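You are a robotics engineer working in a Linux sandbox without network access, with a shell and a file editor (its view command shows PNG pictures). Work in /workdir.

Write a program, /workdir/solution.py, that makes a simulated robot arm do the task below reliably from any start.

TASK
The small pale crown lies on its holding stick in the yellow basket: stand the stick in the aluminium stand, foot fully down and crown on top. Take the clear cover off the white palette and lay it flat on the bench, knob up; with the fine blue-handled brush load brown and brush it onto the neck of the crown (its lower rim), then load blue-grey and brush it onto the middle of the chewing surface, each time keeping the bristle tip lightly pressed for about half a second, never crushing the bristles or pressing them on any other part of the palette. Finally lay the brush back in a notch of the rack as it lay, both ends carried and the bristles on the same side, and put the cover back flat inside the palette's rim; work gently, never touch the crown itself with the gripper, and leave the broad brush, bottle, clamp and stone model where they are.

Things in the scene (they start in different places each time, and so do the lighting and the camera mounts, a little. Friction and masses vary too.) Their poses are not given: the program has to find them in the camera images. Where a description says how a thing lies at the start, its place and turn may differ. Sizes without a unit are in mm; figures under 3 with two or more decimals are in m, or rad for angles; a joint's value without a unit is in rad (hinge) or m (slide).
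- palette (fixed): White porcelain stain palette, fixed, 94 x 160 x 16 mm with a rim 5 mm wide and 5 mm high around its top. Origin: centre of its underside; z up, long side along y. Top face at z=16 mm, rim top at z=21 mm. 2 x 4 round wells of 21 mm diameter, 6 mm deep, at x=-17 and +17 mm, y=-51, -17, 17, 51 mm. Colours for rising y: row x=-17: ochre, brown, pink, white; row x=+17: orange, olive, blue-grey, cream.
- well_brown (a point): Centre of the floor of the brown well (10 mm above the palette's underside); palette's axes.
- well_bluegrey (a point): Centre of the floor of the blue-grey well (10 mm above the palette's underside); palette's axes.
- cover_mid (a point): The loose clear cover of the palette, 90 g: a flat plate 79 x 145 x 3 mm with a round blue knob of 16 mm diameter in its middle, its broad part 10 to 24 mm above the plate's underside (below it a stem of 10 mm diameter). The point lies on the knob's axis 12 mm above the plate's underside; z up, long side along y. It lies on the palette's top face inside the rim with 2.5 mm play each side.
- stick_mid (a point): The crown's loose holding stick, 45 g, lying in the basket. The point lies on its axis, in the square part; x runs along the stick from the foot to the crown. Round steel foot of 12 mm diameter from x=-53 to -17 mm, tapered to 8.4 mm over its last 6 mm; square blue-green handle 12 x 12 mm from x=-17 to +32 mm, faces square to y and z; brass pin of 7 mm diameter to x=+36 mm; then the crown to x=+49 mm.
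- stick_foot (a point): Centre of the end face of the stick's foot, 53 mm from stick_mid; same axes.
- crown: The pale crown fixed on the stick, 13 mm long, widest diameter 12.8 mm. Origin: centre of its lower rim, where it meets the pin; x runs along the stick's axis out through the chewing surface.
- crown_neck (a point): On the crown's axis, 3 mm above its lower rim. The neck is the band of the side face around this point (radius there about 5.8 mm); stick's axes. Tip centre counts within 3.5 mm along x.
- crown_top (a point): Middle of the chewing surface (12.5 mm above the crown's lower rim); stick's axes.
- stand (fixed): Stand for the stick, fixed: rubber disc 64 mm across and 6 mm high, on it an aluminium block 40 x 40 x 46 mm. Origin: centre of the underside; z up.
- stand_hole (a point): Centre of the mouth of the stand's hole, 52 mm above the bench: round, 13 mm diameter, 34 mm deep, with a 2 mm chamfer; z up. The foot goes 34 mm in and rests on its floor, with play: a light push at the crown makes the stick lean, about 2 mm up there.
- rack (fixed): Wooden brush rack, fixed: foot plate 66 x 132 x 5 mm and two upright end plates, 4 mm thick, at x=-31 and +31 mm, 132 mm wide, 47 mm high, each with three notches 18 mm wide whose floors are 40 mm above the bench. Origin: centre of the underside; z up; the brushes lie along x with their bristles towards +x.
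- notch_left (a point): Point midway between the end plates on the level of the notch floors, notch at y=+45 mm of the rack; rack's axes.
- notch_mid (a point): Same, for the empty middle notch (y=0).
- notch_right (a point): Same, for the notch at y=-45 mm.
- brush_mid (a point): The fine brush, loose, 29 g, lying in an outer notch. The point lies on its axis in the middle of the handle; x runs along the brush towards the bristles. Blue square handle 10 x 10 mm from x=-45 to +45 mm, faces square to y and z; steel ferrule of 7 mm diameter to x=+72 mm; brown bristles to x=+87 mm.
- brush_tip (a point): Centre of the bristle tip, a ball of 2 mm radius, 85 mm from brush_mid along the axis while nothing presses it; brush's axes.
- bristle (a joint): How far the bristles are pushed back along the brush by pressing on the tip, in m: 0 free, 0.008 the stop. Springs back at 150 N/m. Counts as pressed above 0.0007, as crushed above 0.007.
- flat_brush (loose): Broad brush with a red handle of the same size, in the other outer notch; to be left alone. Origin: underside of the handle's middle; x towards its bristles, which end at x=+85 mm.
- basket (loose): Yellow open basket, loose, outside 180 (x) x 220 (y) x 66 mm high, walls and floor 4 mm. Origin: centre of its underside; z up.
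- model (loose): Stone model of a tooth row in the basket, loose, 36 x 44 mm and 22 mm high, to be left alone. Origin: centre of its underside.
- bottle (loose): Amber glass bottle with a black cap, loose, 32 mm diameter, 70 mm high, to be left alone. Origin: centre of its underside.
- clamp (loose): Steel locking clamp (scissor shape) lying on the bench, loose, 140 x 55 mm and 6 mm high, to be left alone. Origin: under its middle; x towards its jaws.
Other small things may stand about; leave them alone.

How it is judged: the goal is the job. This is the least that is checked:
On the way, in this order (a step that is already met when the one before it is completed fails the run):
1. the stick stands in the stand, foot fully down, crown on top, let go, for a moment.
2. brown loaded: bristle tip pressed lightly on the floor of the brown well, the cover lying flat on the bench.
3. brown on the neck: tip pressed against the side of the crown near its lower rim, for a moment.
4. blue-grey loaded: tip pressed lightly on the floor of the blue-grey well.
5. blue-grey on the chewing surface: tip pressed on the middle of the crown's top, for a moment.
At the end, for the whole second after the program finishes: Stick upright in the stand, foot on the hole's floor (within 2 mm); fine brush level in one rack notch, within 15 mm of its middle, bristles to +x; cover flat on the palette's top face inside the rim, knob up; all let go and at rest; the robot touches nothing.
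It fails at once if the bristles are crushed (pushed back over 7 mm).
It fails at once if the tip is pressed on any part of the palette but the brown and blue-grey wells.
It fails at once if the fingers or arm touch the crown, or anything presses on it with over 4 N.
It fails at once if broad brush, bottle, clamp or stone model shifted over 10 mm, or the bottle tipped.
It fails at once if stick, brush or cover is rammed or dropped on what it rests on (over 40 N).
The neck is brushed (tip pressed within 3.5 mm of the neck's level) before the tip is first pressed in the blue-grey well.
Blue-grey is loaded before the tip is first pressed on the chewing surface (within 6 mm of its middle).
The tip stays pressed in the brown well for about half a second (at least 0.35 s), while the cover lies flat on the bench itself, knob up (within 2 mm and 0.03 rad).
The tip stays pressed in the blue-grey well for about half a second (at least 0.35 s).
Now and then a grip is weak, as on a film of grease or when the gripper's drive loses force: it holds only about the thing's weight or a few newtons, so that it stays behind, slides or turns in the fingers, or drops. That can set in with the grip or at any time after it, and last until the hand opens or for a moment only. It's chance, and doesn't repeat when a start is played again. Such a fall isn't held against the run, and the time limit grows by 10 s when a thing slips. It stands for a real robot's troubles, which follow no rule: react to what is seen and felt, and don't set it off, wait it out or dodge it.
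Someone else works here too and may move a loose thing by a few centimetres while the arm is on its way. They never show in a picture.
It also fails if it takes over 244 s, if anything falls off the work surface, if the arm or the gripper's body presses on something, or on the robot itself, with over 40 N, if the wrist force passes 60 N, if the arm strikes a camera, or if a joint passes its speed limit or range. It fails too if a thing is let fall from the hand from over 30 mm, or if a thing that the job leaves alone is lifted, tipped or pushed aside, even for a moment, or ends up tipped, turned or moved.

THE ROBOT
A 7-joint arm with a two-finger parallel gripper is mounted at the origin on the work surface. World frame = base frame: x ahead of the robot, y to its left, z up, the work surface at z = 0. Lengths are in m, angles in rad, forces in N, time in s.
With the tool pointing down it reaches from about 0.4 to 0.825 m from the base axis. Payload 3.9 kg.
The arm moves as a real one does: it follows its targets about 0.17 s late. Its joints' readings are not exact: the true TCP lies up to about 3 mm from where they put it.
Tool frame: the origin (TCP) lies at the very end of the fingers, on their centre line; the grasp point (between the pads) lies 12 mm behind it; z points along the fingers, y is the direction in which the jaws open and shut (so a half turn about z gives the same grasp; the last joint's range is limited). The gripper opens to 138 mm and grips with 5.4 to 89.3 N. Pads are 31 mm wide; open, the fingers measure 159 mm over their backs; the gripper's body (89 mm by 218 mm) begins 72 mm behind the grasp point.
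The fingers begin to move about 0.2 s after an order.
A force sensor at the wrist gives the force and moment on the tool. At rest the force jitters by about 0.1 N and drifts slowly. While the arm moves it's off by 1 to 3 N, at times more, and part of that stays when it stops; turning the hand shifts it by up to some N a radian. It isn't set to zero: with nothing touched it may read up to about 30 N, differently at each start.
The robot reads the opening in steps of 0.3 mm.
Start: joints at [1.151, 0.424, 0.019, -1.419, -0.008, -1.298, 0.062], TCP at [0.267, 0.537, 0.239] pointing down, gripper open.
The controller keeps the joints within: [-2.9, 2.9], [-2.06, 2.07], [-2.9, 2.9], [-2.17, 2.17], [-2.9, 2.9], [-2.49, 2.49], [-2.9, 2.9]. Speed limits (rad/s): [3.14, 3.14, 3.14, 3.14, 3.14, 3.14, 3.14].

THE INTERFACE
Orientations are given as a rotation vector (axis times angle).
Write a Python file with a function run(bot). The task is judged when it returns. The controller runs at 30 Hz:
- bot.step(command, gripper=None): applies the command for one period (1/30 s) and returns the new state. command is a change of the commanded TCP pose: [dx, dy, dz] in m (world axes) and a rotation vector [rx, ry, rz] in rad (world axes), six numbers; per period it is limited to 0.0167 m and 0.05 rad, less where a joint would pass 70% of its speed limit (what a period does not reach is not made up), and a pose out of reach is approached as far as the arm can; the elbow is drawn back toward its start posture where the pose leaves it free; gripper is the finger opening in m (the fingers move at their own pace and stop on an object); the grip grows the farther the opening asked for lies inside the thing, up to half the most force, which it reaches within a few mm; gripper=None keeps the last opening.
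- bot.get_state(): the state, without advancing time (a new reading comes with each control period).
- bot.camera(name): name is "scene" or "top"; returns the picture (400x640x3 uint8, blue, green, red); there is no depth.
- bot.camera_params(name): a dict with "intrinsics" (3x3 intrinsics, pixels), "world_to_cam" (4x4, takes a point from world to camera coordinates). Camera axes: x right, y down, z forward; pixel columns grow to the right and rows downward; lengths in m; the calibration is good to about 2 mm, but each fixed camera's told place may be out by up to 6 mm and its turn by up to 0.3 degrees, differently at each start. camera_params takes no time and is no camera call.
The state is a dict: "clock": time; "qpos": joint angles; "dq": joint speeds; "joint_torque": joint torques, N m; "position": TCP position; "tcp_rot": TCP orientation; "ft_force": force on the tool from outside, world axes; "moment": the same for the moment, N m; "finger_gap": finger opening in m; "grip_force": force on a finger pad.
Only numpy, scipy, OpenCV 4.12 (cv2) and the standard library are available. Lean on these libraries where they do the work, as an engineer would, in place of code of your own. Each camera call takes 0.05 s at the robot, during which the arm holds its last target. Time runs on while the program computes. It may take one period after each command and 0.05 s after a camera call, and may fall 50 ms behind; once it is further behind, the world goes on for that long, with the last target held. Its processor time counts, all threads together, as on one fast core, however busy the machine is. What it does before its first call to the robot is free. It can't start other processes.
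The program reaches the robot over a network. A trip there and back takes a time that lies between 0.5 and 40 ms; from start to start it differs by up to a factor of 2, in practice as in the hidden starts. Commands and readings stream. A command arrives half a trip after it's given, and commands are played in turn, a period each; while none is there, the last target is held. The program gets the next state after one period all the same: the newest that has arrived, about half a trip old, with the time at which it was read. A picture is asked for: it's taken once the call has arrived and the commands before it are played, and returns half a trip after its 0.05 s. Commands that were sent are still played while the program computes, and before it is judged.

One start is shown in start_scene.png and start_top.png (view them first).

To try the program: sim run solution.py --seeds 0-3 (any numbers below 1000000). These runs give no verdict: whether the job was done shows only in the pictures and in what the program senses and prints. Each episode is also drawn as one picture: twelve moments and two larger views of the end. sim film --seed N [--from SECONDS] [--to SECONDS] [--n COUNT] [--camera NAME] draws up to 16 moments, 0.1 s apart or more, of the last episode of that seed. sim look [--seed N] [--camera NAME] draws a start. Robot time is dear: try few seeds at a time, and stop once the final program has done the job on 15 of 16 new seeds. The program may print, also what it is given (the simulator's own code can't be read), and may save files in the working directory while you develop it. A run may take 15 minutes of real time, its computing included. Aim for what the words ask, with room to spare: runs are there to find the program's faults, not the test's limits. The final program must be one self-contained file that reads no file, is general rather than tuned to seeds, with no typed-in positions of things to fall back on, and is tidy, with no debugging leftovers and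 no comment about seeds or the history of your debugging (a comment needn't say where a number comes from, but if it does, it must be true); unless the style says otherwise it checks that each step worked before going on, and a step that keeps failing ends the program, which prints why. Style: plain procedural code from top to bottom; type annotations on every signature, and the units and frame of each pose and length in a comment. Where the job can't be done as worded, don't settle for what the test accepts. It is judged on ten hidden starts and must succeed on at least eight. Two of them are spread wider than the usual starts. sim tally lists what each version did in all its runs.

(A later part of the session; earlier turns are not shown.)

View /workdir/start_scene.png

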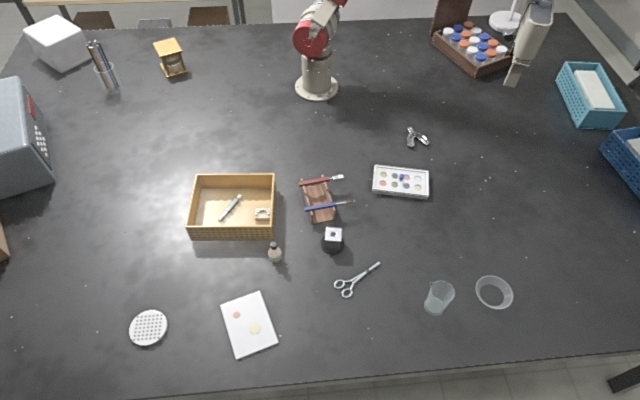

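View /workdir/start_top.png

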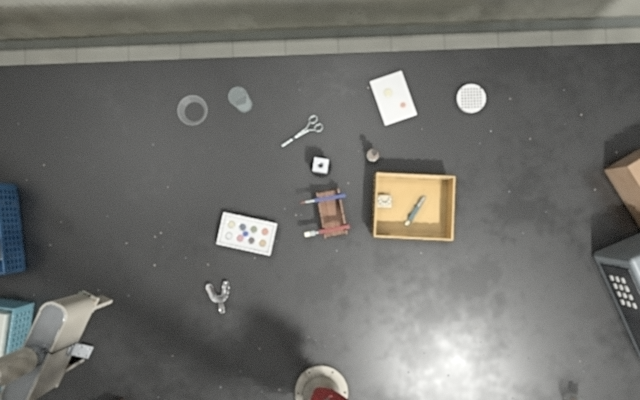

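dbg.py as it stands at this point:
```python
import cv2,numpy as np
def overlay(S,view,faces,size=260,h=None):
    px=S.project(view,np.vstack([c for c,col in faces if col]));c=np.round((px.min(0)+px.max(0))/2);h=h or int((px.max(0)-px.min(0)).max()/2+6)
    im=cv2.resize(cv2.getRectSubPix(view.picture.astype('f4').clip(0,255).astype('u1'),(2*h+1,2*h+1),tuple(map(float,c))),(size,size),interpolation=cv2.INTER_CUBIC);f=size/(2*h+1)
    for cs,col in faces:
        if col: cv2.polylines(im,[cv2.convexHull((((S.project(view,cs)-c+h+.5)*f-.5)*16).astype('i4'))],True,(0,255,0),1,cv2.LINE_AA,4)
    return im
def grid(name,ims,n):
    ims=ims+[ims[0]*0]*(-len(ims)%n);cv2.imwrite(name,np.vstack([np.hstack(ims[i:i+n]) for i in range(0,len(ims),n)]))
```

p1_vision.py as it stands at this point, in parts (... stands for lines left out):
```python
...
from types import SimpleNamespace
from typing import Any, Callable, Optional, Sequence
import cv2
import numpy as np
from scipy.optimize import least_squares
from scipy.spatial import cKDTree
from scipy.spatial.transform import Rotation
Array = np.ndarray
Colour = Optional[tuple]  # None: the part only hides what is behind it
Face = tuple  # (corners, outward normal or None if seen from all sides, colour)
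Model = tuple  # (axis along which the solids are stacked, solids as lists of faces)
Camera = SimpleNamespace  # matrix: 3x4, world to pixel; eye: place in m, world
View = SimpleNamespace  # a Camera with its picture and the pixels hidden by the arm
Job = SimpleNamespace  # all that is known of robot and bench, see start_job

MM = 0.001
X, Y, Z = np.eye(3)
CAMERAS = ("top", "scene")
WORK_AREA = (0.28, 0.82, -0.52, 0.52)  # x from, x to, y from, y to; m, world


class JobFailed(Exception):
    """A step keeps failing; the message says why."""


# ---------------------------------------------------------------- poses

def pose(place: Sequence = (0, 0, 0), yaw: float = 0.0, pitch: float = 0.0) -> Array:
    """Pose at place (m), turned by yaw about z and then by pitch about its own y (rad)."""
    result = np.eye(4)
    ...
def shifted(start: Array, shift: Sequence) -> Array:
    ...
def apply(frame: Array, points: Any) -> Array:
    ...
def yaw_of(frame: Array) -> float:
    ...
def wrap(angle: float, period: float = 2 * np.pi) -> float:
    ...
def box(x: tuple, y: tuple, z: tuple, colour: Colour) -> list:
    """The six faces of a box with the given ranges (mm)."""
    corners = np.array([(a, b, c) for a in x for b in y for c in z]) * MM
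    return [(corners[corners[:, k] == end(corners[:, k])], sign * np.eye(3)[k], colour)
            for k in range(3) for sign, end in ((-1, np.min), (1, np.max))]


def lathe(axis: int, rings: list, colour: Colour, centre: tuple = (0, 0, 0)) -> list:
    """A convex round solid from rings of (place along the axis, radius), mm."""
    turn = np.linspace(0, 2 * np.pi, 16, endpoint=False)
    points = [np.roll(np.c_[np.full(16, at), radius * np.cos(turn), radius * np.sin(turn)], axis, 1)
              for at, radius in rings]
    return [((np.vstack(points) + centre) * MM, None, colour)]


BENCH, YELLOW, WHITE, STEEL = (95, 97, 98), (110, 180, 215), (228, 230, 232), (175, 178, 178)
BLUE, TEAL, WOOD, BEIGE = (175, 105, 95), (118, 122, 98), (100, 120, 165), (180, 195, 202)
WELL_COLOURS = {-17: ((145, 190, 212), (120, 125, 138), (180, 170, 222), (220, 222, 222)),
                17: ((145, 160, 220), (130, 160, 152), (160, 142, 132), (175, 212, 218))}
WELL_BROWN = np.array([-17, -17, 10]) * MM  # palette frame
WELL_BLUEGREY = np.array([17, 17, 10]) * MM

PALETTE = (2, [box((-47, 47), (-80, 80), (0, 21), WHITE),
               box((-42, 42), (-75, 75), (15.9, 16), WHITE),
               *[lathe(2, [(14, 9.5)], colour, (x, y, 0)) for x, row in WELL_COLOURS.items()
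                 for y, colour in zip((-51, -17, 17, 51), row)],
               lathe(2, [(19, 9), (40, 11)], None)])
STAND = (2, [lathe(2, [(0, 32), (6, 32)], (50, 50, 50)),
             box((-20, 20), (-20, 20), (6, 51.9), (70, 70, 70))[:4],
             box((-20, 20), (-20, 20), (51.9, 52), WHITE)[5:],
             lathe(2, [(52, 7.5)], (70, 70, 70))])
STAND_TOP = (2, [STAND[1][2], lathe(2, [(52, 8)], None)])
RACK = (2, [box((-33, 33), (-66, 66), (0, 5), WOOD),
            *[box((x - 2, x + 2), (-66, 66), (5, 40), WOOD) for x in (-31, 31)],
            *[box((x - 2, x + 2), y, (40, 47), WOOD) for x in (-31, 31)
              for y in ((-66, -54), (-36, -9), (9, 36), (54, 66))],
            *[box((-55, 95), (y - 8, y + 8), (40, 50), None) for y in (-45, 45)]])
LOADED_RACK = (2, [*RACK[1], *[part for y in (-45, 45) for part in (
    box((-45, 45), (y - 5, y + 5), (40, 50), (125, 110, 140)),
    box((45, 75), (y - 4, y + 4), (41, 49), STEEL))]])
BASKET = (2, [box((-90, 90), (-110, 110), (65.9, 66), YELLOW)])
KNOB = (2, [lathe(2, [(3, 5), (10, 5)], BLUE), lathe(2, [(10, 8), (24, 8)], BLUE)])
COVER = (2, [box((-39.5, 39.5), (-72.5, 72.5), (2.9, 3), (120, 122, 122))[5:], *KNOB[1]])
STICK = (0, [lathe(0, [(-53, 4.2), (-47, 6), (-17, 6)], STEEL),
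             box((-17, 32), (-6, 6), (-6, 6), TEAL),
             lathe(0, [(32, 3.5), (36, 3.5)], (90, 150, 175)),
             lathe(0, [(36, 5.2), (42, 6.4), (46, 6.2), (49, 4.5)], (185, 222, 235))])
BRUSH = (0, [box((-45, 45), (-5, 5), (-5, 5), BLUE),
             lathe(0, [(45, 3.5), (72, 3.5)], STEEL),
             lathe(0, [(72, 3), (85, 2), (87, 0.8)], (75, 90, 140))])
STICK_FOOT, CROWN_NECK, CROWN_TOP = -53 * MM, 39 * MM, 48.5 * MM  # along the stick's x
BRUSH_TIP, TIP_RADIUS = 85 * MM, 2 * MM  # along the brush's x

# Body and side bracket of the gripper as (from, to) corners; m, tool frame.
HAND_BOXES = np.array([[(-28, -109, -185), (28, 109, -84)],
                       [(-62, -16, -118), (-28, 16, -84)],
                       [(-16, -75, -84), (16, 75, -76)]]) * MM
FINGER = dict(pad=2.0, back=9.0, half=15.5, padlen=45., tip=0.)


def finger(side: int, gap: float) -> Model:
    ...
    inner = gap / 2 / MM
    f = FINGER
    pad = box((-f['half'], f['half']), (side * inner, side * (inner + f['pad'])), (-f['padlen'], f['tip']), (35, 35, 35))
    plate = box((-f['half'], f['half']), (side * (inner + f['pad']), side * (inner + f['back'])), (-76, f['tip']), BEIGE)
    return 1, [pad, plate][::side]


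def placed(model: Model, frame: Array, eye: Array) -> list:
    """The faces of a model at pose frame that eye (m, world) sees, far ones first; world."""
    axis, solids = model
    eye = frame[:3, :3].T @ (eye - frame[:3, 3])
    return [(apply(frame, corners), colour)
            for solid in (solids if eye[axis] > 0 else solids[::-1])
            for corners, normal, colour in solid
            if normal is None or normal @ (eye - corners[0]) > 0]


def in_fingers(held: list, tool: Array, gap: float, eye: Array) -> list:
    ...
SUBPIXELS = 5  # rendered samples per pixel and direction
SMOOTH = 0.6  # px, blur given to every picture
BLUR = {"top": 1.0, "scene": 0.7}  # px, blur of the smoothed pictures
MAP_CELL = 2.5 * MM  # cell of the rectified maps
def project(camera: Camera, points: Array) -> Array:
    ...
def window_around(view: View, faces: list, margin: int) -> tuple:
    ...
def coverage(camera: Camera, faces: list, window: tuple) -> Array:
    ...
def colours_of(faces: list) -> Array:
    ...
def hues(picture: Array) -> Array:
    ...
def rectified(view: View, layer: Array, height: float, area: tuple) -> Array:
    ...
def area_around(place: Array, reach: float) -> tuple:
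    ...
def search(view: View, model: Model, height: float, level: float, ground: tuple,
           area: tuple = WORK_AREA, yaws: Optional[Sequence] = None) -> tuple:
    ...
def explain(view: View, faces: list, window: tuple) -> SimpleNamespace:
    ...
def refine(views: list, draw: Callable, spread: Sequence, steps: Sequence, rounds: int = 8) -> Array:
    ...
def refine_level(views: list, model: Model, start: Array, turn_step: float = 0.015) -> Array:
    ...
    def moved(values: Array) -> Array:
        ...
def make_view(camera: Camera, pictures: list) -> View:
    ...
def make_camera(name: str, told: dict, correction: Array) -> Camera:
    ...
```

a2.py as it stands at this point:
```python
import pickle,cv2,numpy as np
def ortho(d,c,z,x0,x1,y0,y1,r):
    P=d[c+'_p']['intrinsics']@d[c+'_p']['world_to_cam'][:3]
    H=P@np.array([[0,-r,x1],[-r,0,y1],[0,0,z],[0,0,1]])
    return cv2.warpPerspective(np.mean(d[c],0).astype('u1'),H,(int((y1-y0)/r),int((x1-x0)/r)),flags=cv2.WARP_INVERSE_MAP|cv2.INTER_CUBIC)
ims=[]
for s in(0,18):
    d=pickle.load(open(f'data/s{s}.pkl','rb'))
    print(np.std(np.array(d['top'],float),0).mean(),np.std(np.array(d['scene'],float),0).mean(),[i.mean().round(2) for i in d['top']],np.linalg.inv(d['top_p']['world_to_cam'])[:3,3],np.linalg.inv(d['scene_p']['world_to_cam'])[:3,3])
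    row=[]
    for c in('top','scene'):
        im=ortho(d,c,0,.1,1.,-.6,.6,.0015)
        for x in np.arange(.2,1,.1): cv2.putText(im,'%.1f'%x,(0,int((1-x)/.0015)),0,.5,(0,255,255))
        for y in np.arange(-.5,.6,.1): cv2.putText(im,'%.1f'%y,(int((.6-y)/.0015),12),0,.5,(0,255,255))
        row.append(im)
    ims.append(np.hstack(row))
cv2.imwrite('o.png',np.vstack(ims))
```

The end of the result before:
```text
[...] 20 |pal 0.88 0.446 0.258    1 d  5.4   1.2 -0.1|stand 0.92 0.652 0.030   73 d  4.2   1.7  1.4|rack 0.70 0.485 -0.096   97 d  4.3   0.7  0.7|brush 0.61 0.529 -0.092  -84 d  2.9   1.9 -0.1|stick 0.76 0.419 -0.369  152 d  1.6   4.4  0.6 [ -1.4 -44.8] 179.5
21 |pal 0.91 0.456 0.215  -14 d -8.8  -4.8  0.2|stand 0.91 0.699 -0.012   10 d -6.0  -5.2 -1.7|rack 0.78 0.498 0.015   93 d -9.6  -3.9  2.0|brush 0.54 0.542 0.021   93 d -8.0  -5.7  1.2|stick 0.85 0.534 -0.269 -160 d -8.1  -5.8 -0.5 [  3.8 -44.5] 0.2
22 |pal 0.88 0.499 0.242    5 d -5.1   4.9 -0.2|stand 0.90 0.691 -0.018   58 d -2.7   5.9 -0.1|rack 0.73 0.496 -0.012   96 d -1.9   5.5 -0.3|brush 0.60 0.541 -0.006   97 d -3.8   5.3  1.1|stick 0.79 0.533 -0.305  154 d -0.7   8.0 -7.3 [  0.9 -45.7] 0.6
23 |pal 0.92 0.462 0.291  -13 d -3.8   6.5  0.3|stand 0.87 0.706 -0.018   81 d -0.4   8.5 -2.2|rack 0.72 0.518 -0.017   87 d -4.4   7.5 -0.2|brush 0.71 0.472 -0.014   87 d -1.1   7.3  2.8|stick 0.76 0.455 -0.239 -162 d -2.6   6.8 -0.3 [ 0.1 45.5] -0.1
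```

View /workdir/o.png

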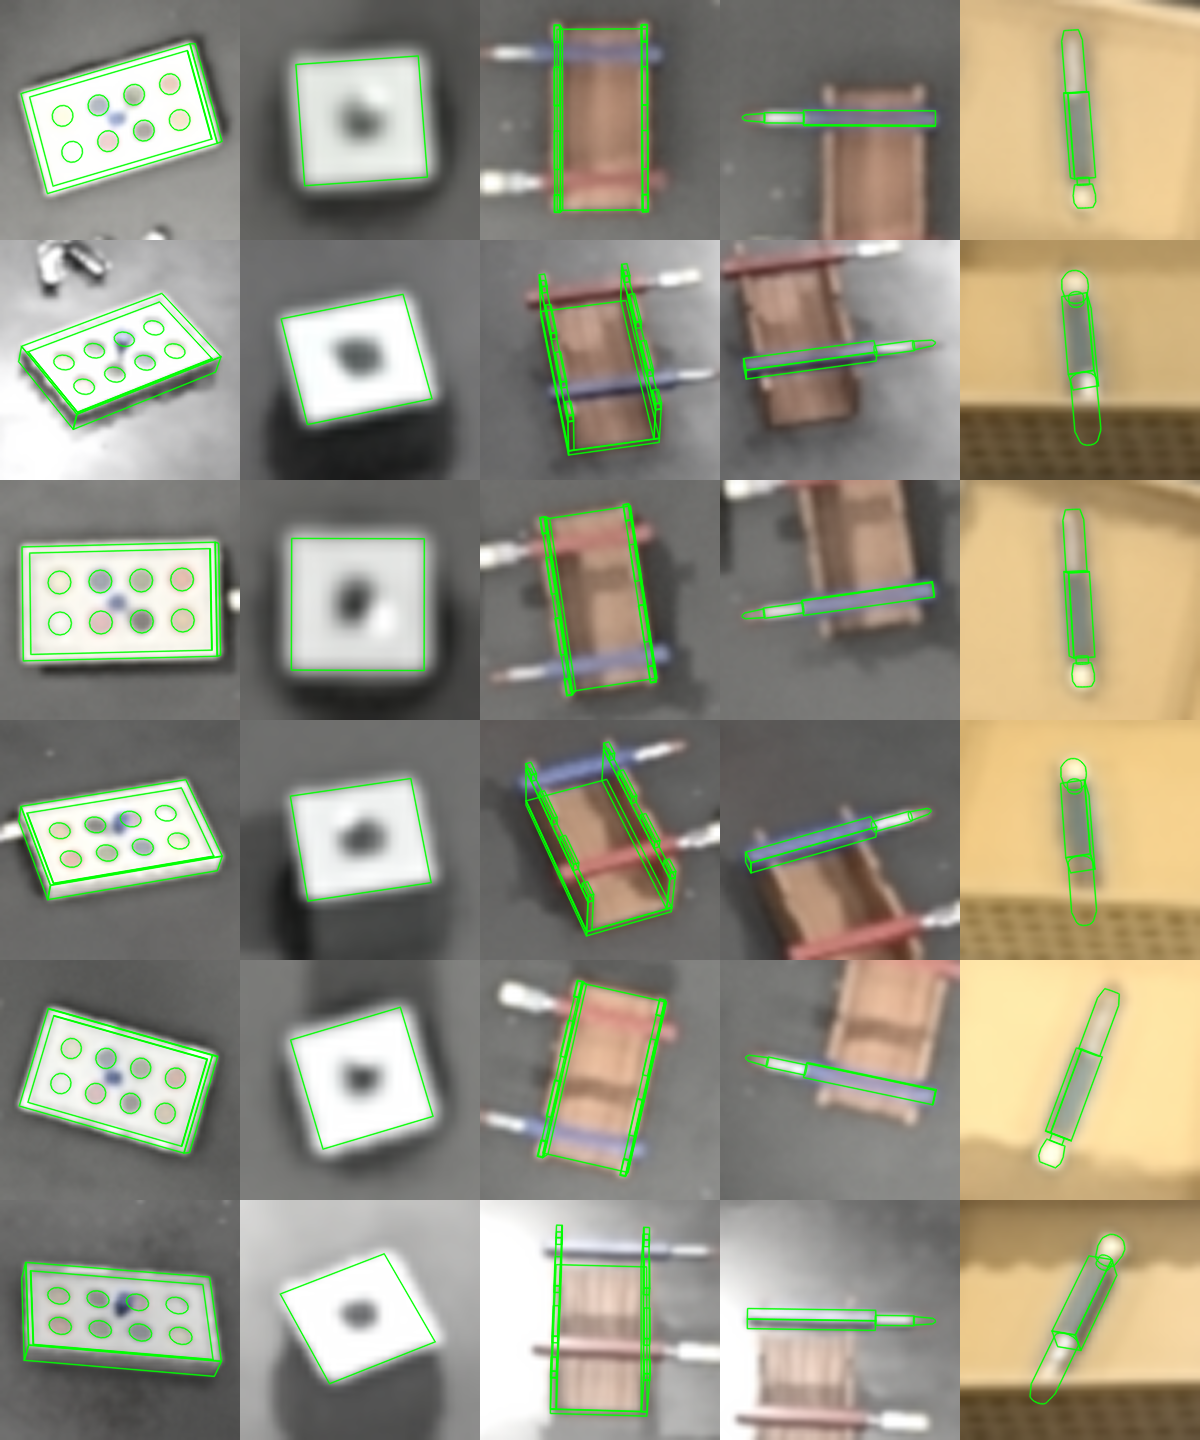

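```bash
cd /workdir; cat > t2.py <<'E'
import pickle,numpy as np,cv2,p1_vision as S
from dbg import *
from scipy.spatial.transform import Rotation as Ro
from scipy.optimize import least_squares
np.set_printoptions(precision=2,suppress=True,linewidth=200)
d=pickle.load(open('data/ex1.pkl','rb'));P={p['name']:p for p in d['pics']};ims=[]
for p in d['pics']: print(p['name'],p['state']['qpos'])
for n in('tilt','tilt0','tilt2','tilt4','tilt5'):
  for c,sh in(('top',(.009,0,0)),('scene',(0,.002,0))):
    cam=S.make_camera(c,d['cams'][c],np.zeros(6));v=S.make_view(cam,[P[n][c]])
    st=P[n]['state'];T=np.eye(4);T[:3,:3]=Ro.from_rotvec(st['tcp_rot']).as_matrix();T[:3,3]=st['position']
    v.hidden=np.zeros((400,640),'u1')
    for lo,hi in S.HAND_BOXES:
        pts=np.array([(a,b,e) for a in(lo[0],hi[0]) for b in(lo[1],hi[1]) for e in(lo[2],hi[2])])
        cv2.fillConvexPoly(v.hidden,cv2.convexHull(S.project(v,S.apply(S.shifted(T,sh),pts)).round().astype('i4')),1)
    v.hidden=cv2.dilate(v.hidden,np.ones((3,3)))>0
    base=dict(S.FINGER)
    def draw(x,eye):
        S.FINGER.update(back=base['back']+x[2],half=base['half']+x[3],padlen=base['padlen']+x[4],pad=base['pad']+x[5])
        return S.in_fingers([],S.shifted(T,np.r_[x[:2],0]+sh),st['finger_gap'],eye)
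    x=S.refine([v],draw,(.02,.02,3,2,10,2),(.0008,.0008,.7,.7,1,.5),20)
    print(n,c,(x[:2]+sh[:2])*1e3,x[2:]);f=draw(x,v.eye);S.FINGER.update(base)
    hb=[(S.apply(S.shifted(T,np.r_[x[:2],0]+sh),np.array([(a,b,e) for a in(lo[0],hi[0]) for b in(lo[1],hi[1]) for e in(lo[2],hi[2])])),(1,1,1)) for lo,hi in S.HAND_BOXES[1:]]
    ims.append(overlay(S,v,f+hb,380))
grid('o.png',ims,4)
E
OMP_NUM_THREADS=1 python3 t2.py
```

View /workdir/o.png

```text
home [ 1.15  0.42  0.03 -1.43 -0.01 -1.29  0.06]
down [ 0.39  0.56 -0.03 -1.43  0.02 -1.15 -0.71]
down40 [ 0.38  0.55 -0.01 -1.44  0.   -1.15 -0.7 ]
tilt [ 0.8   1.05 -0.18 -1.08 -0.66 -1.78 -0.79]
tilt0 [ 0.82  1.06 -0.22 -1.07 -0.63 -1.76 -0.81]
tilt2 [ 1.41  1.16 -1.23 -2.16 -0.66 -0.2  -1.03]
tilt3 [ 0.49  0.66 -0.64 -1.64 -0.36 -1.01 -1.39]
tilt4 [-0.95  0.18  0.76 -2.16 -0.35 -0.5  -2.9 ]
tilt5 [-0.58  0.52  0.31 -1.73  0.55 -1.26 -2.14]
low [ 0.32  0.72  0.08 -1.43 -0.01 -1.03 -1.18]
tilt top [8.09 1.1 ] [ 1.03 -0.7   7.17  0.99]
tilt scene [0.33 5.19] [ 3.5  -2.6   2.54 -0.35]
tilt0 top [7.32 0.48] [2.26 0.1  4.33 0.35]
tilt0 scene [0.56 3.95] [ 2.82 -3.12  0.46  0.6 ]
tilt2 top [6.31 3.74] [ 3.04  2.66 -3.93  0.65]
tilt2 scene [2.67 4.55] [1.4  1.64 3.52 1.51]
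tilt4 top [8.87 0.97] [ 1.34 -0.31  0.79 -0.3 ]
tilt4 scene [-0.21  5.04] [2.11 1.11 1.1  0.48]
tilt5 top [ 7.36 -1.28] [ 2.37  0.1  -0.38  0.02]
tilt5 scene [2.85 2.72] [ 3.95 -1.31 -3.66 -2.33]
```

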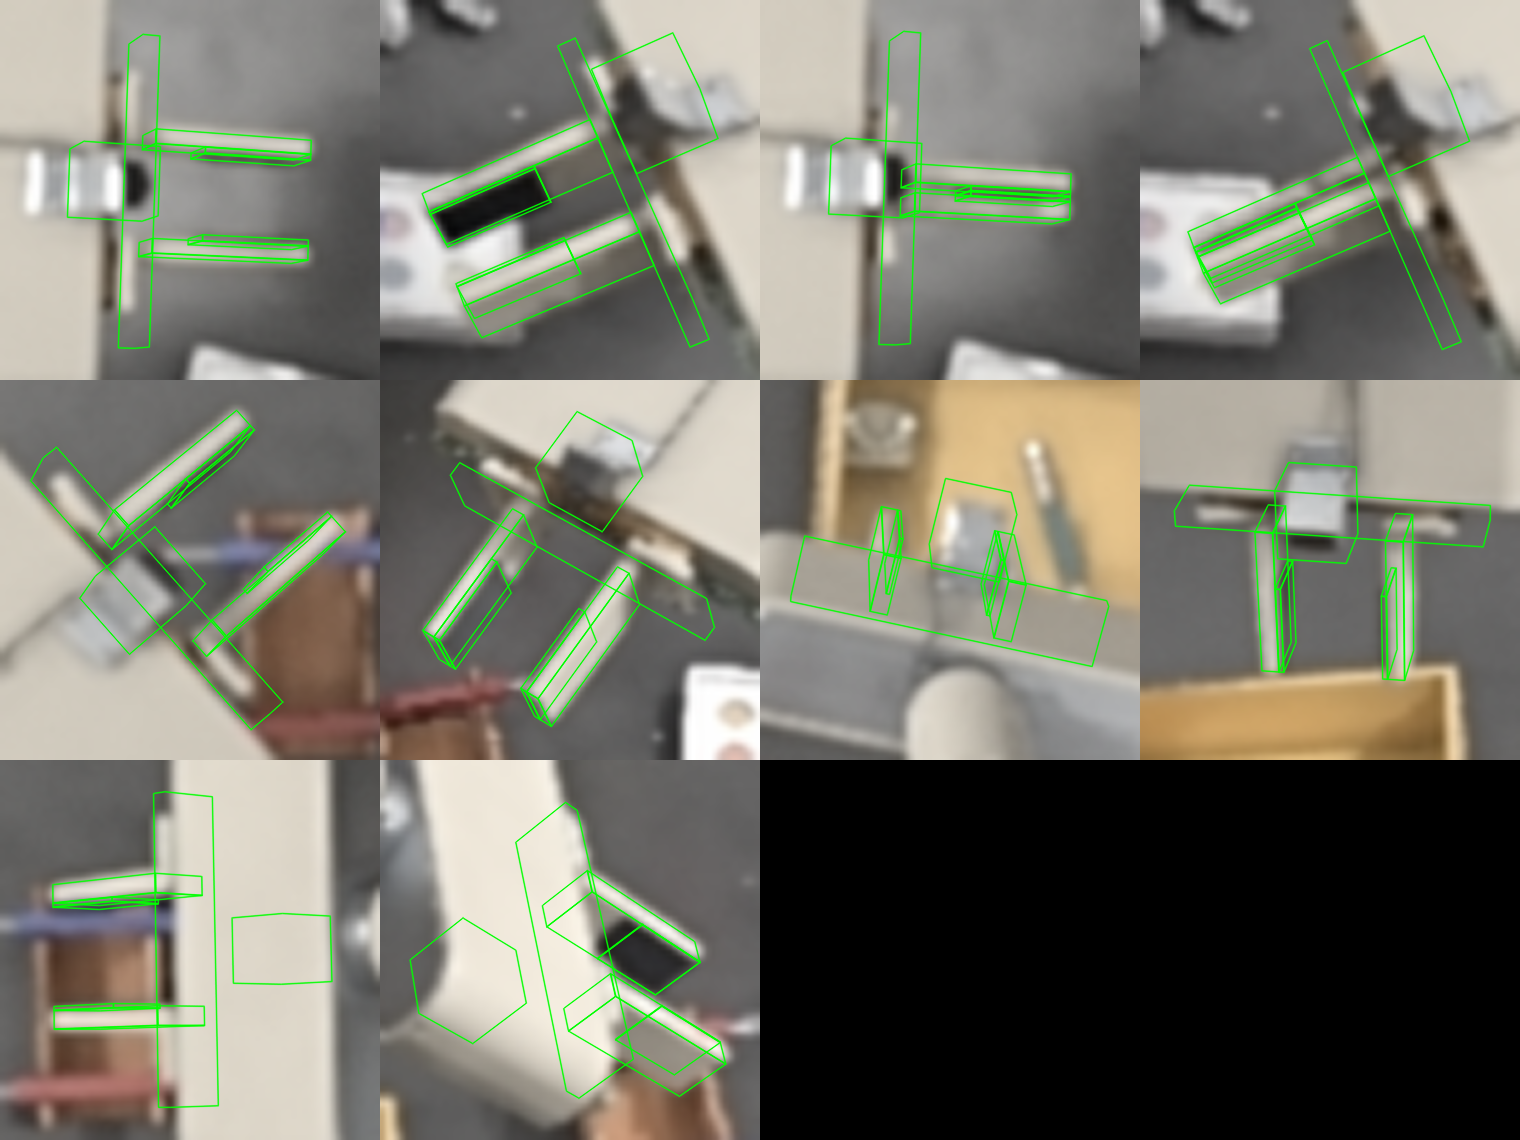

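```bash
cd /workdir; python3 - <<'E'
s=open('p1_vision.py').read()
a=s.index('# Body and side bracket');b=s.index('def placed')
s=s[:a]+'''# Gripper body, its side bracket, the finger slides and the wrist as (from, to) corners; m, tool frame.
HAND_BOXES = np.array([[(-28, -109, -190), (28, 109, -84)],
                       [(-62, -16, -130), (-28, 16, -82)],
                       [(-17, -60, -84), (17, 60, -76)],
                       [(-35, -35, -300), (35, 35, -190)],
                       [(-65, -75, -400), (65, 75, -290)]]) * MM
FINGER_HALF_WIDTH, FINGER_THICKNESS = 15.5 * MM, 10.5 * MM


def finger(side: int, gap: float) -> Model:
    """One finger (side -1 or +1 along y) at an opening of gap (m); tool frame."""
    inner = gap / 2 / MM
    pad = box((-15.5, 15.5), (side * inner, side * (inner + 2.5)), (-47, 0), (35, 35, 35))
    plate = box((-15.5, 15.5), (side * (inner + 2.5), side * (inner + 10.5)), (-76, 0), BEIGE)
    return 1, [pad, plate][::side]


def corners_of(low: Sequence, high: Sequence) -> Array:
    """The eight corners of a box given by two opposite ones."""
    return np.array([(x, y, z) for x in (low[0], high[0]) for y in (low[1], high[1]) for z in (low[2], high[2])])


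'''+s[b:]
s=s.replace('''    corners = np.array([(a, b, c) for a in x for b in y for c in z]) * MM
''','''    corners = corners_of(*zip(x, y, z)) * MM
''')
a=s.index('def corners_of');b=s.index('def placed');fn=s[a:b];s=s[:a]+s[b:]
s=s.replace('def box(',fn+'def box(')
s=s.replace('''def wrap(''','''def pitch_of(frame: Array) -> float:
    """Pitch (rad, from 0 to 2 pi) of a pose made by pose(); a tool pointing down has pi."""
    return float(np.arctan2(-frame[2, 0], frame[2, 2]) % (2 * np.pi))


def tool_pose(place: Sequence, yaw: float, tilt: float = 0.0) -> Array:
    """TCP pose at place (m): bracket facing yaw, fingers tilted from straight down towards it (rad)."""
    return pose(place, yaw, np.pi - tilt)


def wrap(''')
s=s.replace("lathe(2, [(19, 9), (40, 11)], None)])","lathe(2, [(19, 9), (40, 11)], None)])")
s=s.replace('''BASKET = (2, [box((-90, 90), (-110, 110), (65.9, 66), YELLOW)])''','''BASKET = (2, [box((-90, 90), (-110, 110), (0, 66), YELLOW)])
BOTTLE = (2, [lathe(2, [(0, 16), (48, 16)], (135, 140, 155)), lathe(2, [(48, 8), (70, 8)], (90, 90, 95))])''')
s=s.replace('''class JobFailed(Exception):
    """A step keeps failing; the message says why."""
''','''class StepFailed(Exception):
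    """A step did not work; the message says why."""
''')
open('p1_vision.py','w').write(s)
E
cat > p2_arm.py <<'E'


# ---------------------------------------------------------------- the arm

PERIOD = 1 / 30
# Offset of each joint from the one before (m, that link's frame), its axis, and the TCP's offset.
LINKS = np.array([(0, 0, 0), (0, 0, 0.2339), (0, 0.0656, 0), (0, -0.057, 0.5019),
                  (0, 0, 0), (0, -0.0414, 0.4061), (0, 0, 0), (0, 0, 0.3428)])
AXES = np.array([Z, Y, Z, -Y, Z, -Y, Z])
JOINT_LIMITS = np.array([2.9, 2.06, 2.9, 2.17, 2.9, 2.49, 2.9])
FAST, BRISK, SLOW = 0.35, 0.08, 0.012  # m/s
TURN_SPEED = 1.1  # rad/s
BUMP = 9.0  # N, an unexpected push that stops a guarded move


def chain(joints: Array) -> tuple:
    """Places (m, world) and axes of the seven joints, and the TCP pose, for joint angles (rad)."""
    frame, places, axes = np.eye(4), [], []
    for offset, axis, turn in zip(LINKS, AXES, Rotation.from_rotvec(AXES * joints[:, None]).as_matrix()):
        frame[:3, 3] = apply(frame, offset)
        frame[:3, :3] = frame[:3, :3] @ turn
        places.append(frame[:3, 3].copy())
        axes.append(frame[:3, :3] @ axis)
    return np.array(places), np.array(axes), frame @ pose(LINKS[7], np.pi)


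def difference(goal: Array, start: Array) -> Array:
    """Shift (m) and rotation vector (rad), in world axes, that take pose start to goal."""
    return np.r_[goal[:3, 3] - start[:3, 3], Rotation.from_matrix(goal[:3, :3] @ start[:3, :3].T).as_rotvec()]


def stance(tool: Array) -> Array:
    """A TCP pose as x, y, z (m), yaw and pitch (rad), the yaw wound as the last joint reaches it."""
    wrist = apply(tool, -LINKS[7])
    middle = np.arctan2(wrist[1], wrist[0]) + np.pi
    return np.r_[tool[:3, 3], middle + wrap(yaw_of(tool) - middle), pitch_of(tool)]


def joint_margin(tool: Array) -> float:
    """How far (rad) the arm stays from joint limits and a straight wrist at a TCP pose, elbow up."""
    wrist = apply(tool, -LINKS[7])
    bearing = np.arctan2(wrist[1], wrist[0])
    joints = np.array([bearing, 0.6, 0, -1.6, 0, -1.0, bearing + np.pi - stance(tool)[3]])
    free = [0, 1, 3, 4, 5, 6]
    for _ in range(25):
        places, axes, reached = chain(joints)
        error = difference(tool, reached)
        if np.abs(error).max() < 0.001:
            return float(min((JOINT_LIMITS - np.abs(joints)).min(), -joints[5] - 0.2))
        jacobian = np.c_[np.cross(axes, reached[:3, 3] - places), axes].T[:, free]
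        change = np.linalg.solve(jacobian.T @ jacobian + 1e-4 * np.eye(6), jacobian.T @ error)
        joints[free] += change / max(1.0, np.abs(change).max() / 0.5)
    return -1.0


def tcp(job: Job) -> Array:
    """The TCP pose as the robot last read it."""
    result = pose(job.state["position"])
    result[:3, :3] = Rotation.from_rotvec(job.state["tcp_rot"]).as_matrix()
    return result


def step(job: Job, target: Array) -> None:
    """Command a TCP pose for one period and note the readings; fails if the held thing is gone."""
    job.state = job.bot.step(difference(target, job.target), job.opening)
    job.target = target
    job.wrenches.append(np.r_[job.state["ft_force"], job.state["moment"]])
    if job.held and job.state["finger_gap"] < job.held.width - 3 * MM:
        name, job.held = job.held.name, None
        raise StepFailed(f"the {name} slipped out of the fingers")


def wait(job: Job, duration: float) -> None:
    """Hold the commanded pose for a duration (s)."""
    for _ in range(round(duration / PERIOD)):
        step(job, job.target)


def felt(job: Job, count: int) -> Array:
    """Median force (N) and moment (N m) of the last count readings; world axes."""
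    return np.median(job.wrenches[-count:], 0)


def move(job: Job, goal: Array, speed: float, stop: Optional[Callable] = None) -> bool:
    """Go straight to a TCP pose at speed (m/s). True if stop() ended the move early."""
    start, end = stance(job.target), stance(goal)
    cruise = max(np.linalg.norm((end - start)[:3]) / speed, np.linalg.norm((end - start)[3:]) / TURN_SPEED)
    ramp = np.ones(14 if speed > BRISK else 4 if speed > SLOW else 1)
    pace = np.convolve(np.ones(int(np.ceil(cruise / PERIOD)) + 1), ramp)
    for share in np.cumsum(pace) / pace.sum():
        now = start + share * (end - start)
        step(job, pose(now[:3], now[3], now[4]))
        if stop and stop():
            return True
    return False


def settle(job: Job, tolerance: float = 0.6 * MM, patience: float = 1.2) -> None:
    """Wait, at most patience (s), until joint friction lets the TCP within tolerance (m) of its target."""
    wait(job, 0.3)
    for _ in range(round(patience / PERIOD)):
        if np.linalg.norm(job.state["position"] - job.target[:3, 3]) < tolerance:
            break
        step(job, job.target)
    wait(job, 0.1)


def resync(job: Job) -> None:
    """At rest in free air: make up for any part of the commands that the controller dropped."""
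    goal = job.target
    wait(job, 0.5)
    error = difference(goal, tcp(job))
    if np.linalg.norm(error[:3]) > 2 * MM or np.linalg.norm(error[3:]) > 0.01:
        wait(job, 0.8)
        error = difference(goal, tcp(job))
    if np.linalg.norm(error[:3]) > 2 * MM or np.linalg.norm(error[3:]) > 0.01:
        count = int(np.ceil(max(np.linalg.norm(error[:3]) / (BRISK * PERIOD), np.linalg.norm(error[3:]) / 0.02)))
        for _ in range(count):
            job.state = job.bot.step(error / count, job.opening)
        settle(job)


def guarded(job: Job, goal: Array, speed: float = BRISK) -> None:
    """Go straight to a TCP pose; on an unexpected push go back and fail."""
    start, base = job.target, felt(job, 5)[:3]
    if move(job, goal, speed, lambda: np.linalg.norm(felt(job, 3)[:3] - base) > BUMP):
        move(job, start, BRISK)
        raise StepFailed("the hand met something in its way")


def travel(job: Job, goal: Array, height: float) -> None:
    """Go to a TCP pose by way of at least height (m, world z), and come to rest there."""
    for corner in (job.target, goal):
        above = shifted(corner, Z * max(height - corner[2, 3], 0))
        if np.abs(difference(above, job.target)).max() > 0.1 * MM:
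            move(job, above, FAST)
    if goal[2, 3] < height:
        move(job, goal, FAST / 2)
    resync(job)


def touch_down(job: Job, depth: float, force: float, speed: float = SLOW) -> bool:
    """Sink by at most depth (m) until something pushes back with force (N). True if it did."""
    base = felt(job, 8)[2]

    def pushed() -> bool:
        return felt(job, 3)[2] - base > force

    if not move(job, shifted(job.target, -depth * Z), speed, pushed):
        wait(job, 0.3)
        return pushed()
    step(job, shifted(job.target, Z * max(job.state["position"][2] - job.target[2, 3], 0)))
    wait(job, 0.2)
    return True


def lift_off(job: Job, rise: float) -> None:
    """Ease off a contact until the TCP, held back by joint friction, has risen by rise (m)."""
    floor = job.state["position"][2]
    move(job, shifted(job.target, 10 * MM * Z), 0.02, lambda: job.state["position"][2] > floor + 0.2 * MM)
    step(job, shifted(job.target, Z * (floor + rise - job.target[2, 3])))


def set_fingers(job: Job, opening: float, speed: float = 0.3) -> None:
    """Bring the fingers to an opening (m) at speed (m/s) and wait for them."""
    start = job.state["finger_gap"]
    for job.opening in np.linspace(start, opening, int(abs(opening - start) / speed / PERIOD) + 2)[1:]:
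        step(job, job.target)
    wait(job, 0.4)


# ---------------------------------------------------------------- looking

def look(job: Job, count: int = 2) -> list:
    """Views of both cameras from count pictures each, with what the arm hides marked."""
    views = [make_view(job.cameras[name], [job.bot.camera(name) for _ in range(count)]) for name in CAMERAS]
    step(job, job.target)
    places, _, tool = chain(np.asarray(job.state["qpos"]))
    for view in views:
        for low, high in HAND_BOXES:
            hide(view, apply(tool, corners_of(low - 4 * MM, high + 4 * MM)))
        for link in (places[[1, 3]], places[[4, 5]]):
            hide(view, np.vstack([corners_of(end - 0.06, end + 0.06) for end in link]))
    return views


def hide(view: View, points: Array) -> None:
    """Mark what lies behind the hull of points (m, world) as hidden."""
    outline = cv2.convexHull(np.round(project(view, points)).astype(np.int32))
    cv2.fillConvexPoly(view.hidden.view(np.uint8), outline, 1)


def look_past_hand(job: Job) -> list:
    """Views for things that lie about: the fingers and the basket's near walls hide them too."""
    views = look(job)
    for view in views:
        for corners, _ in in_fingers([], tcp(job), job.state["finger_gap"], view.eye):
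            hide(view, (corners[:, None] + corners_of(-3 * MM * np.ones(3), 3 * MM * np.ones(3))).reshape(-1, 3))
        for corners, _ in placed((2, [BASKET[1][0][:4]]), job.basket, view.eye):
            hide(view, corners)
    return views


def find_fixed(view: View, model: Model, level: float, name: str) -> Array:
    """Rough pose of a thing that stands on the bench, its telling features at level (m, world z)."""
    found, score = search(view, model, 0.0, level, BENCH)
    if score < 0.45:
        raise StepFailed(f"the {name} is not to be seen")
    return found


def sight_fingers(job: Job) -> list:
    """Pixel at which each camera sees the TCP, from pictures with the fingers apart and closer."""
    set_fingers(job, 0.13)
    apart = look(job, 1)
    set_fingers(job, 0.035)
    views, tool, pixels = look(job, 1), tcp(job), []

    def draw(shift: Array, eye: Array) -> list:
        return in_fingers([], shifted(tool, np.r_[shift, 0]), job.state["finger_gap"], eye)

    for view, other in zip(views, apart):
        view.backdrop = other.picture
        faces = draw(np.zeros(2), view.eye)
        change = np.minimum(np.abs(view.picture - other.picture).max(-1), 40)[window_around(view, faces, 9)]
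        outline = 1 - coverage(view, faces, window_around(view, faces, 2))[..., 0]
        slip = np.array(cv2.minMaxLoc(cv2.matchTemplate(change, outline, cv2.TM_CCOEFF_NORMED))[3]) - 7
        per_metre = (project(view, tool[:3, 3] + MM * np.array([X, Y])) - project(view, tool[:3, 3])) / MM
        rough = np.linalg.solve(per_metre.T, slip)
        shift = rough + refine([view], lambda more, eye: draw(rough + more, eye), (0.01, 0.01), (0.8 * MM,) * 2)
        pixels.append(project(view, tool[:3, 3] + np.r_[shift, 0]))
    return pixels


def adjust_cameras(told: dict, marks: list) -> tuple:
    """Cameras that agree with the marks, and the median misfit (px).

    A mark is a point (m, world), how far it may be off in x, y and z (m), and its pixel in each camera.
    """
    points, spreads, pixels = (np.array(column) for column in zip(*marks))
    camera_spread = np.array([3.5 * MM] * 3 + [0.003] * 3)

    def cameras(values: Array) -> dict:
        return {name: make_camera(name, told[name], values[6 * k:6 * k + 6] * camera_spread)
                for k, name in enumerate(CAMERAS)}

    def misfit(values: Array) -> Array:
        moved = points + values[12:].reshape(-1, 3) * spreads
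        return (np.stack([project(camera, moved) for camera in cameras(values).values()], 1) - pixels).ravel()

    best = least_squares(lambda values: np.r_[misfit(values) / 0.3, values], np.zeros(12 + points.size),
                         loss="soft_l1", f_scale=1.5, ftol=1e-4).x
    return cameras(best), float(np.median(np.abs(misfit(best))))


def survey(job: Job) -> None:
    """Find the things on the bench and bring both cameras into line with the robot."""
    views = look(job, 3)
    top, scene = views
    marks, fixed = [], {}
    for name, rough_model, model, level in (("palette", PALETTE, PALETTE, 18 * MM),
                                            ("stand", STAND, STAND_TOP, 52 * MM),
                                            ("rack", LOADED_RACK, RACK, 35 * MM)):
        fixed[name] = model, refine_level([top], model, find_fixed(top, rough_model, level, name))
        in_top = fixed[name][1]
        if name == "palette":
            in_scene, _ = search(scene, model, 0.0, level, BENCH, area_around(in_top[:3, 3], 0.125), [yaw_of(in_top)])
            between = (in_scene - in_top)[:3, 3]
        in_scene = refine_level([scene], model, shifted(in_top, between))
        marks.append((apply(in_top, level * Z), (0.02, 0.02, 0.2 * MM),
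                      [project(top, apply(in_top, level * Z)), project(scene, apply(in_scene, level * Z))]))
    job.bottle = find_fixed(top, BOTTLE, 55 * MM, "bottle")
    for spot in (apply(fixed["palette"][1], 0.08 * X), fixed["stand"][1][:3, 3], fixed["rack"][1][:3, 3] + (0.06, -0.16, 0)):
        travel(job, tool_pose((spot[0], spot[1], 0.125), np.radians(275), np.radians(62)), 0.125)
        pixels = sight_fingers(job)
        marks.append((job.state["position"], (1.0 * MM,) * 3, pixels))
    job.cameras, misfit = adjust_cameras(job.told, marks)
    if misfit > 0.5:
        raise StepFailed("the cameras do not agree with the robot")
    for view, name in zip(views, CAMERAS):
        vars(view).update(vars(job.cameras[name]))
    for (name, (model, rough)), (point, _, pixels) in zip(fixed.items(), marks):
        rough = pose(np.r_[on_level(top, pixels[0], point[2])[:2], 0], yaw_of(rough))
        setattr(job, name, refine_level(views, model, rough))
    job.first_views = views


def on_level(camera: Camera, pixel: Array, height: float) -> Array:
    """The point (m, world) at height (m) that the camera sees at a pixel."""
    ray = np.linalg.solve(camera.matrix[:, :3], np.r_[pixel, 1])
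    return camera.eye + ray * (height - camera.eye[2]) / ray[2]
E
cat p1_vision.py p2_arm.py > lib.py; cat > t3.py <<'E'
import numpy as np,lib as S,pickle,cv2,time
from dbg import *
r=np.radians;m=lambda p,y,t:round(S.joint_margin(S.tool_pose(p,r(y),r(t))),2)
print('stick',[[m((x,y,.01),yaw,-15) for yaw in(110,150,180,210,240)] for x,y in((.42,-.3),(.455,-.24),(.467,-.25),(.55,-.38))])
print('ins',[[m((x,y,.073),yaw,75) for yaw in(260,280,300,320,340)] for x,y in((.58,0),(.62,.08),(.72,-.09))])
print('brush',[[m((x,y,.045),yaw,t) for yaw in(70,90,110) for t in(25,40,50)] for x,y in((.41,.03),(.43,-.08),(.57,0))])
print('dip',[[m((x,y,.07),yaw,t) for yaw in(90,110,130,150) for t in(-35,)] for x,y in((.42,.2),(.43,.32),(.58,.3),(.6,0),(.72,.08),(.72,-.09))])
print('neck',[[m((x,y,.12),yaw,t) for yaw in(70,90,110,130) for t in(28,)] for x,y in((.6,0),(.72,.02),(.72,-.15))])
print('cal',[m((x,y,.125),275,62) for x,y in((.5,.2),(.64,.32),(.72,.09),(.5,-.15),(.5,-.26))])
print('cover',[[m((x,y,.024),yaw,0) for yaw in(130,155,180)] for x,y in((.43,.2),(.65,.3))])
ims=[]
for s in range(24):
    d=pickle.load(open(f'data/s{s}.pkl','rb'));V=[S.make_view(S.make_camera(c,d[c+'_p'],np.zeros(6)),d[c][:2]) for c in S.CAMERAS]
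    p,sc=S.search(V[0],S.BOTTLE,0,.055,S.BENCH,yaws=[0]);t=time.process_time();q,sc2=S.search(V[0],S.BASKET,0,.066,S.BENCH,yaws=r(np.arange(0,180,5)));print(s,p[:2,3].round(3),round(sc,2),q[:2,3].round(3),round(sc2,2),time.process_time()-t)
    ims.append(overlay(S,V[0],S.placed(S.BOTTLE,p,V[0].eye),130))
    ims.append(overlay(S,V[0],S.placed(S.BASKET,q,V[0].eye),130))
grid('o.png',ims,12)
E
OMP_NUM_THREADS=1 python3 t3.py
```

View /workdir/o.png

```text
stick [[0.02, 0.02, 0.11, 0.21, 0.33], [0.03, 0.0, 0.08, 0.18, 0.29], [0.07, 0.04, 0.12, 0.22, 0.34], [0.38, 0.3, 0.42, 0.61, 0.77]]
ins [[0.76, 0.43, 0.1, -0.19, -0.39], [0.61, 0.68, 0.32, 0.01, -0.23], [0.74, 0.7, 0.33, 0.06, -1.39]]
brush [[-0.03, -0.03, -0.02, 0.08, 0.13, 0.18, 0.18, 0.29, 0.36], [0.11, 0.15, 0.18, 0.22, 0.32, 0.38, 0.32, 0.46, 0.55], [0.38, 0.37, 0.37, 0.51, 0.57, 0.62, 0.64, 0.77, 0.86]]
dip [[0.27, 0.21, 0.03, -0.16], [0.25, 0.41, 0.31, 0.11], [0.45, 0.61, 0.54, 0.32], [0.52, 0.31, 0.11, -0.04], [0.72, 0.76, 0.52, 0.31], [0.82, 0.6, 0.39, 0.12]]
neck [[0.5, 0.66, 0.81, 0.95], [0.84, 1.04, 0.93, 0.71], [1.03, 0.98, 0.74, 0.51]]
cal [0.68, 0.5, 0.85, 0.08, 0.02]
cover [[0.15, 0.15, 0.15], [0.83, 0.83, 0.83]]
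0 [ 0.738 -0.138] 0.7 [ 0.522 -0.322] 0.81 0.46222687000000007
1 [ 0.653 -0.135] 0.73 [ 0.45 -0.25] 0.9 0.588928894
2 [ 0.7   -0.118] 0.69 [ 0.555 -0.258] 0.83 0.5387118370000001
3 [ 0.688 -0.17 ] 0.68 [ 0.442 -0.28 ] 0.88 0.44996464299999994
4 [ 0.708 -0.172] 0.65 [ 0.48  -0.258] 0.81 0.45990631000000004
5 [ 0.653 -0.158] 0.7 [ 0.538 -0.325] 0.89 0.45275310699999993
6 [ 0.67  -0.095] 0.76 [ 0.518 -0.265] 0.86 0.45083849900000006
7 [ 0.702 -0.155] 0.72 [ 0.468 -0.322] 0.86 0.4489964199999994
8 [ 0.68  -0.153] 0.71 [ 0.473 -0.282] 0.75 0.4555842160000001
9 [ 0.673 -0.178] 0.69 [ 0.468 -0.252] 0.89 0.45605456299999947
10 [ 0.663 -0.143] 0.74 [ 0.53  -0.272] 0.89 0.5110359579999999
11 [ 0.66  -0.145] 0.74 [ 0.503 -0.368] 0.84 0.45881470200000063
12 [ 0.718 -0.185] 0.71 [ 0.47  -0.232] 0.86 0.48215673999999975
13 [ 0.718 -0.118] 0.69 [ 0.493 -0.348] 0.85 0.4629953069999999
14 [ 0.685 -0.13 ] 0.7 [ 0.448 -0.368] 0.87 0.621105129
15 [ 0.69  -0.188] 0.58 [ 0.5   -0.322] 0.76 0.48425763200000027
16 [ 0.665 -0.163] 0.75 [ 0.475 -0.258] 0.84 0.5070081589999997
17 [ 0.67 -0.13] 0.69 [ 0.49  -0.295] 0.79 0.4510391620000007
18 [ 0.668 -0.13 ] 0.72 [ 0.445 -0.32 ] 0.86 0.456505881
19 [ 0.702 -0.112] 0.75 [ 0.515 -0.3  ] 0.74 0.46161944199999994
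20 [ 0.68  -0.158] 0.71 [ 0.432 -0.335] 0.75 0.4547697470000003
21 [ 0.693 -0.168] 0.66 [ 0.54  -0.255] 0.85 0.4552926909999986
22 [ 0.643 -0.115] 0.73 [ 0.525 -0.282] 0.88 0.455438255999999
23 [ 0.665 -0.103] 0.79 [ 0.442 -0.225] 0.8 0.46996068900000054
```

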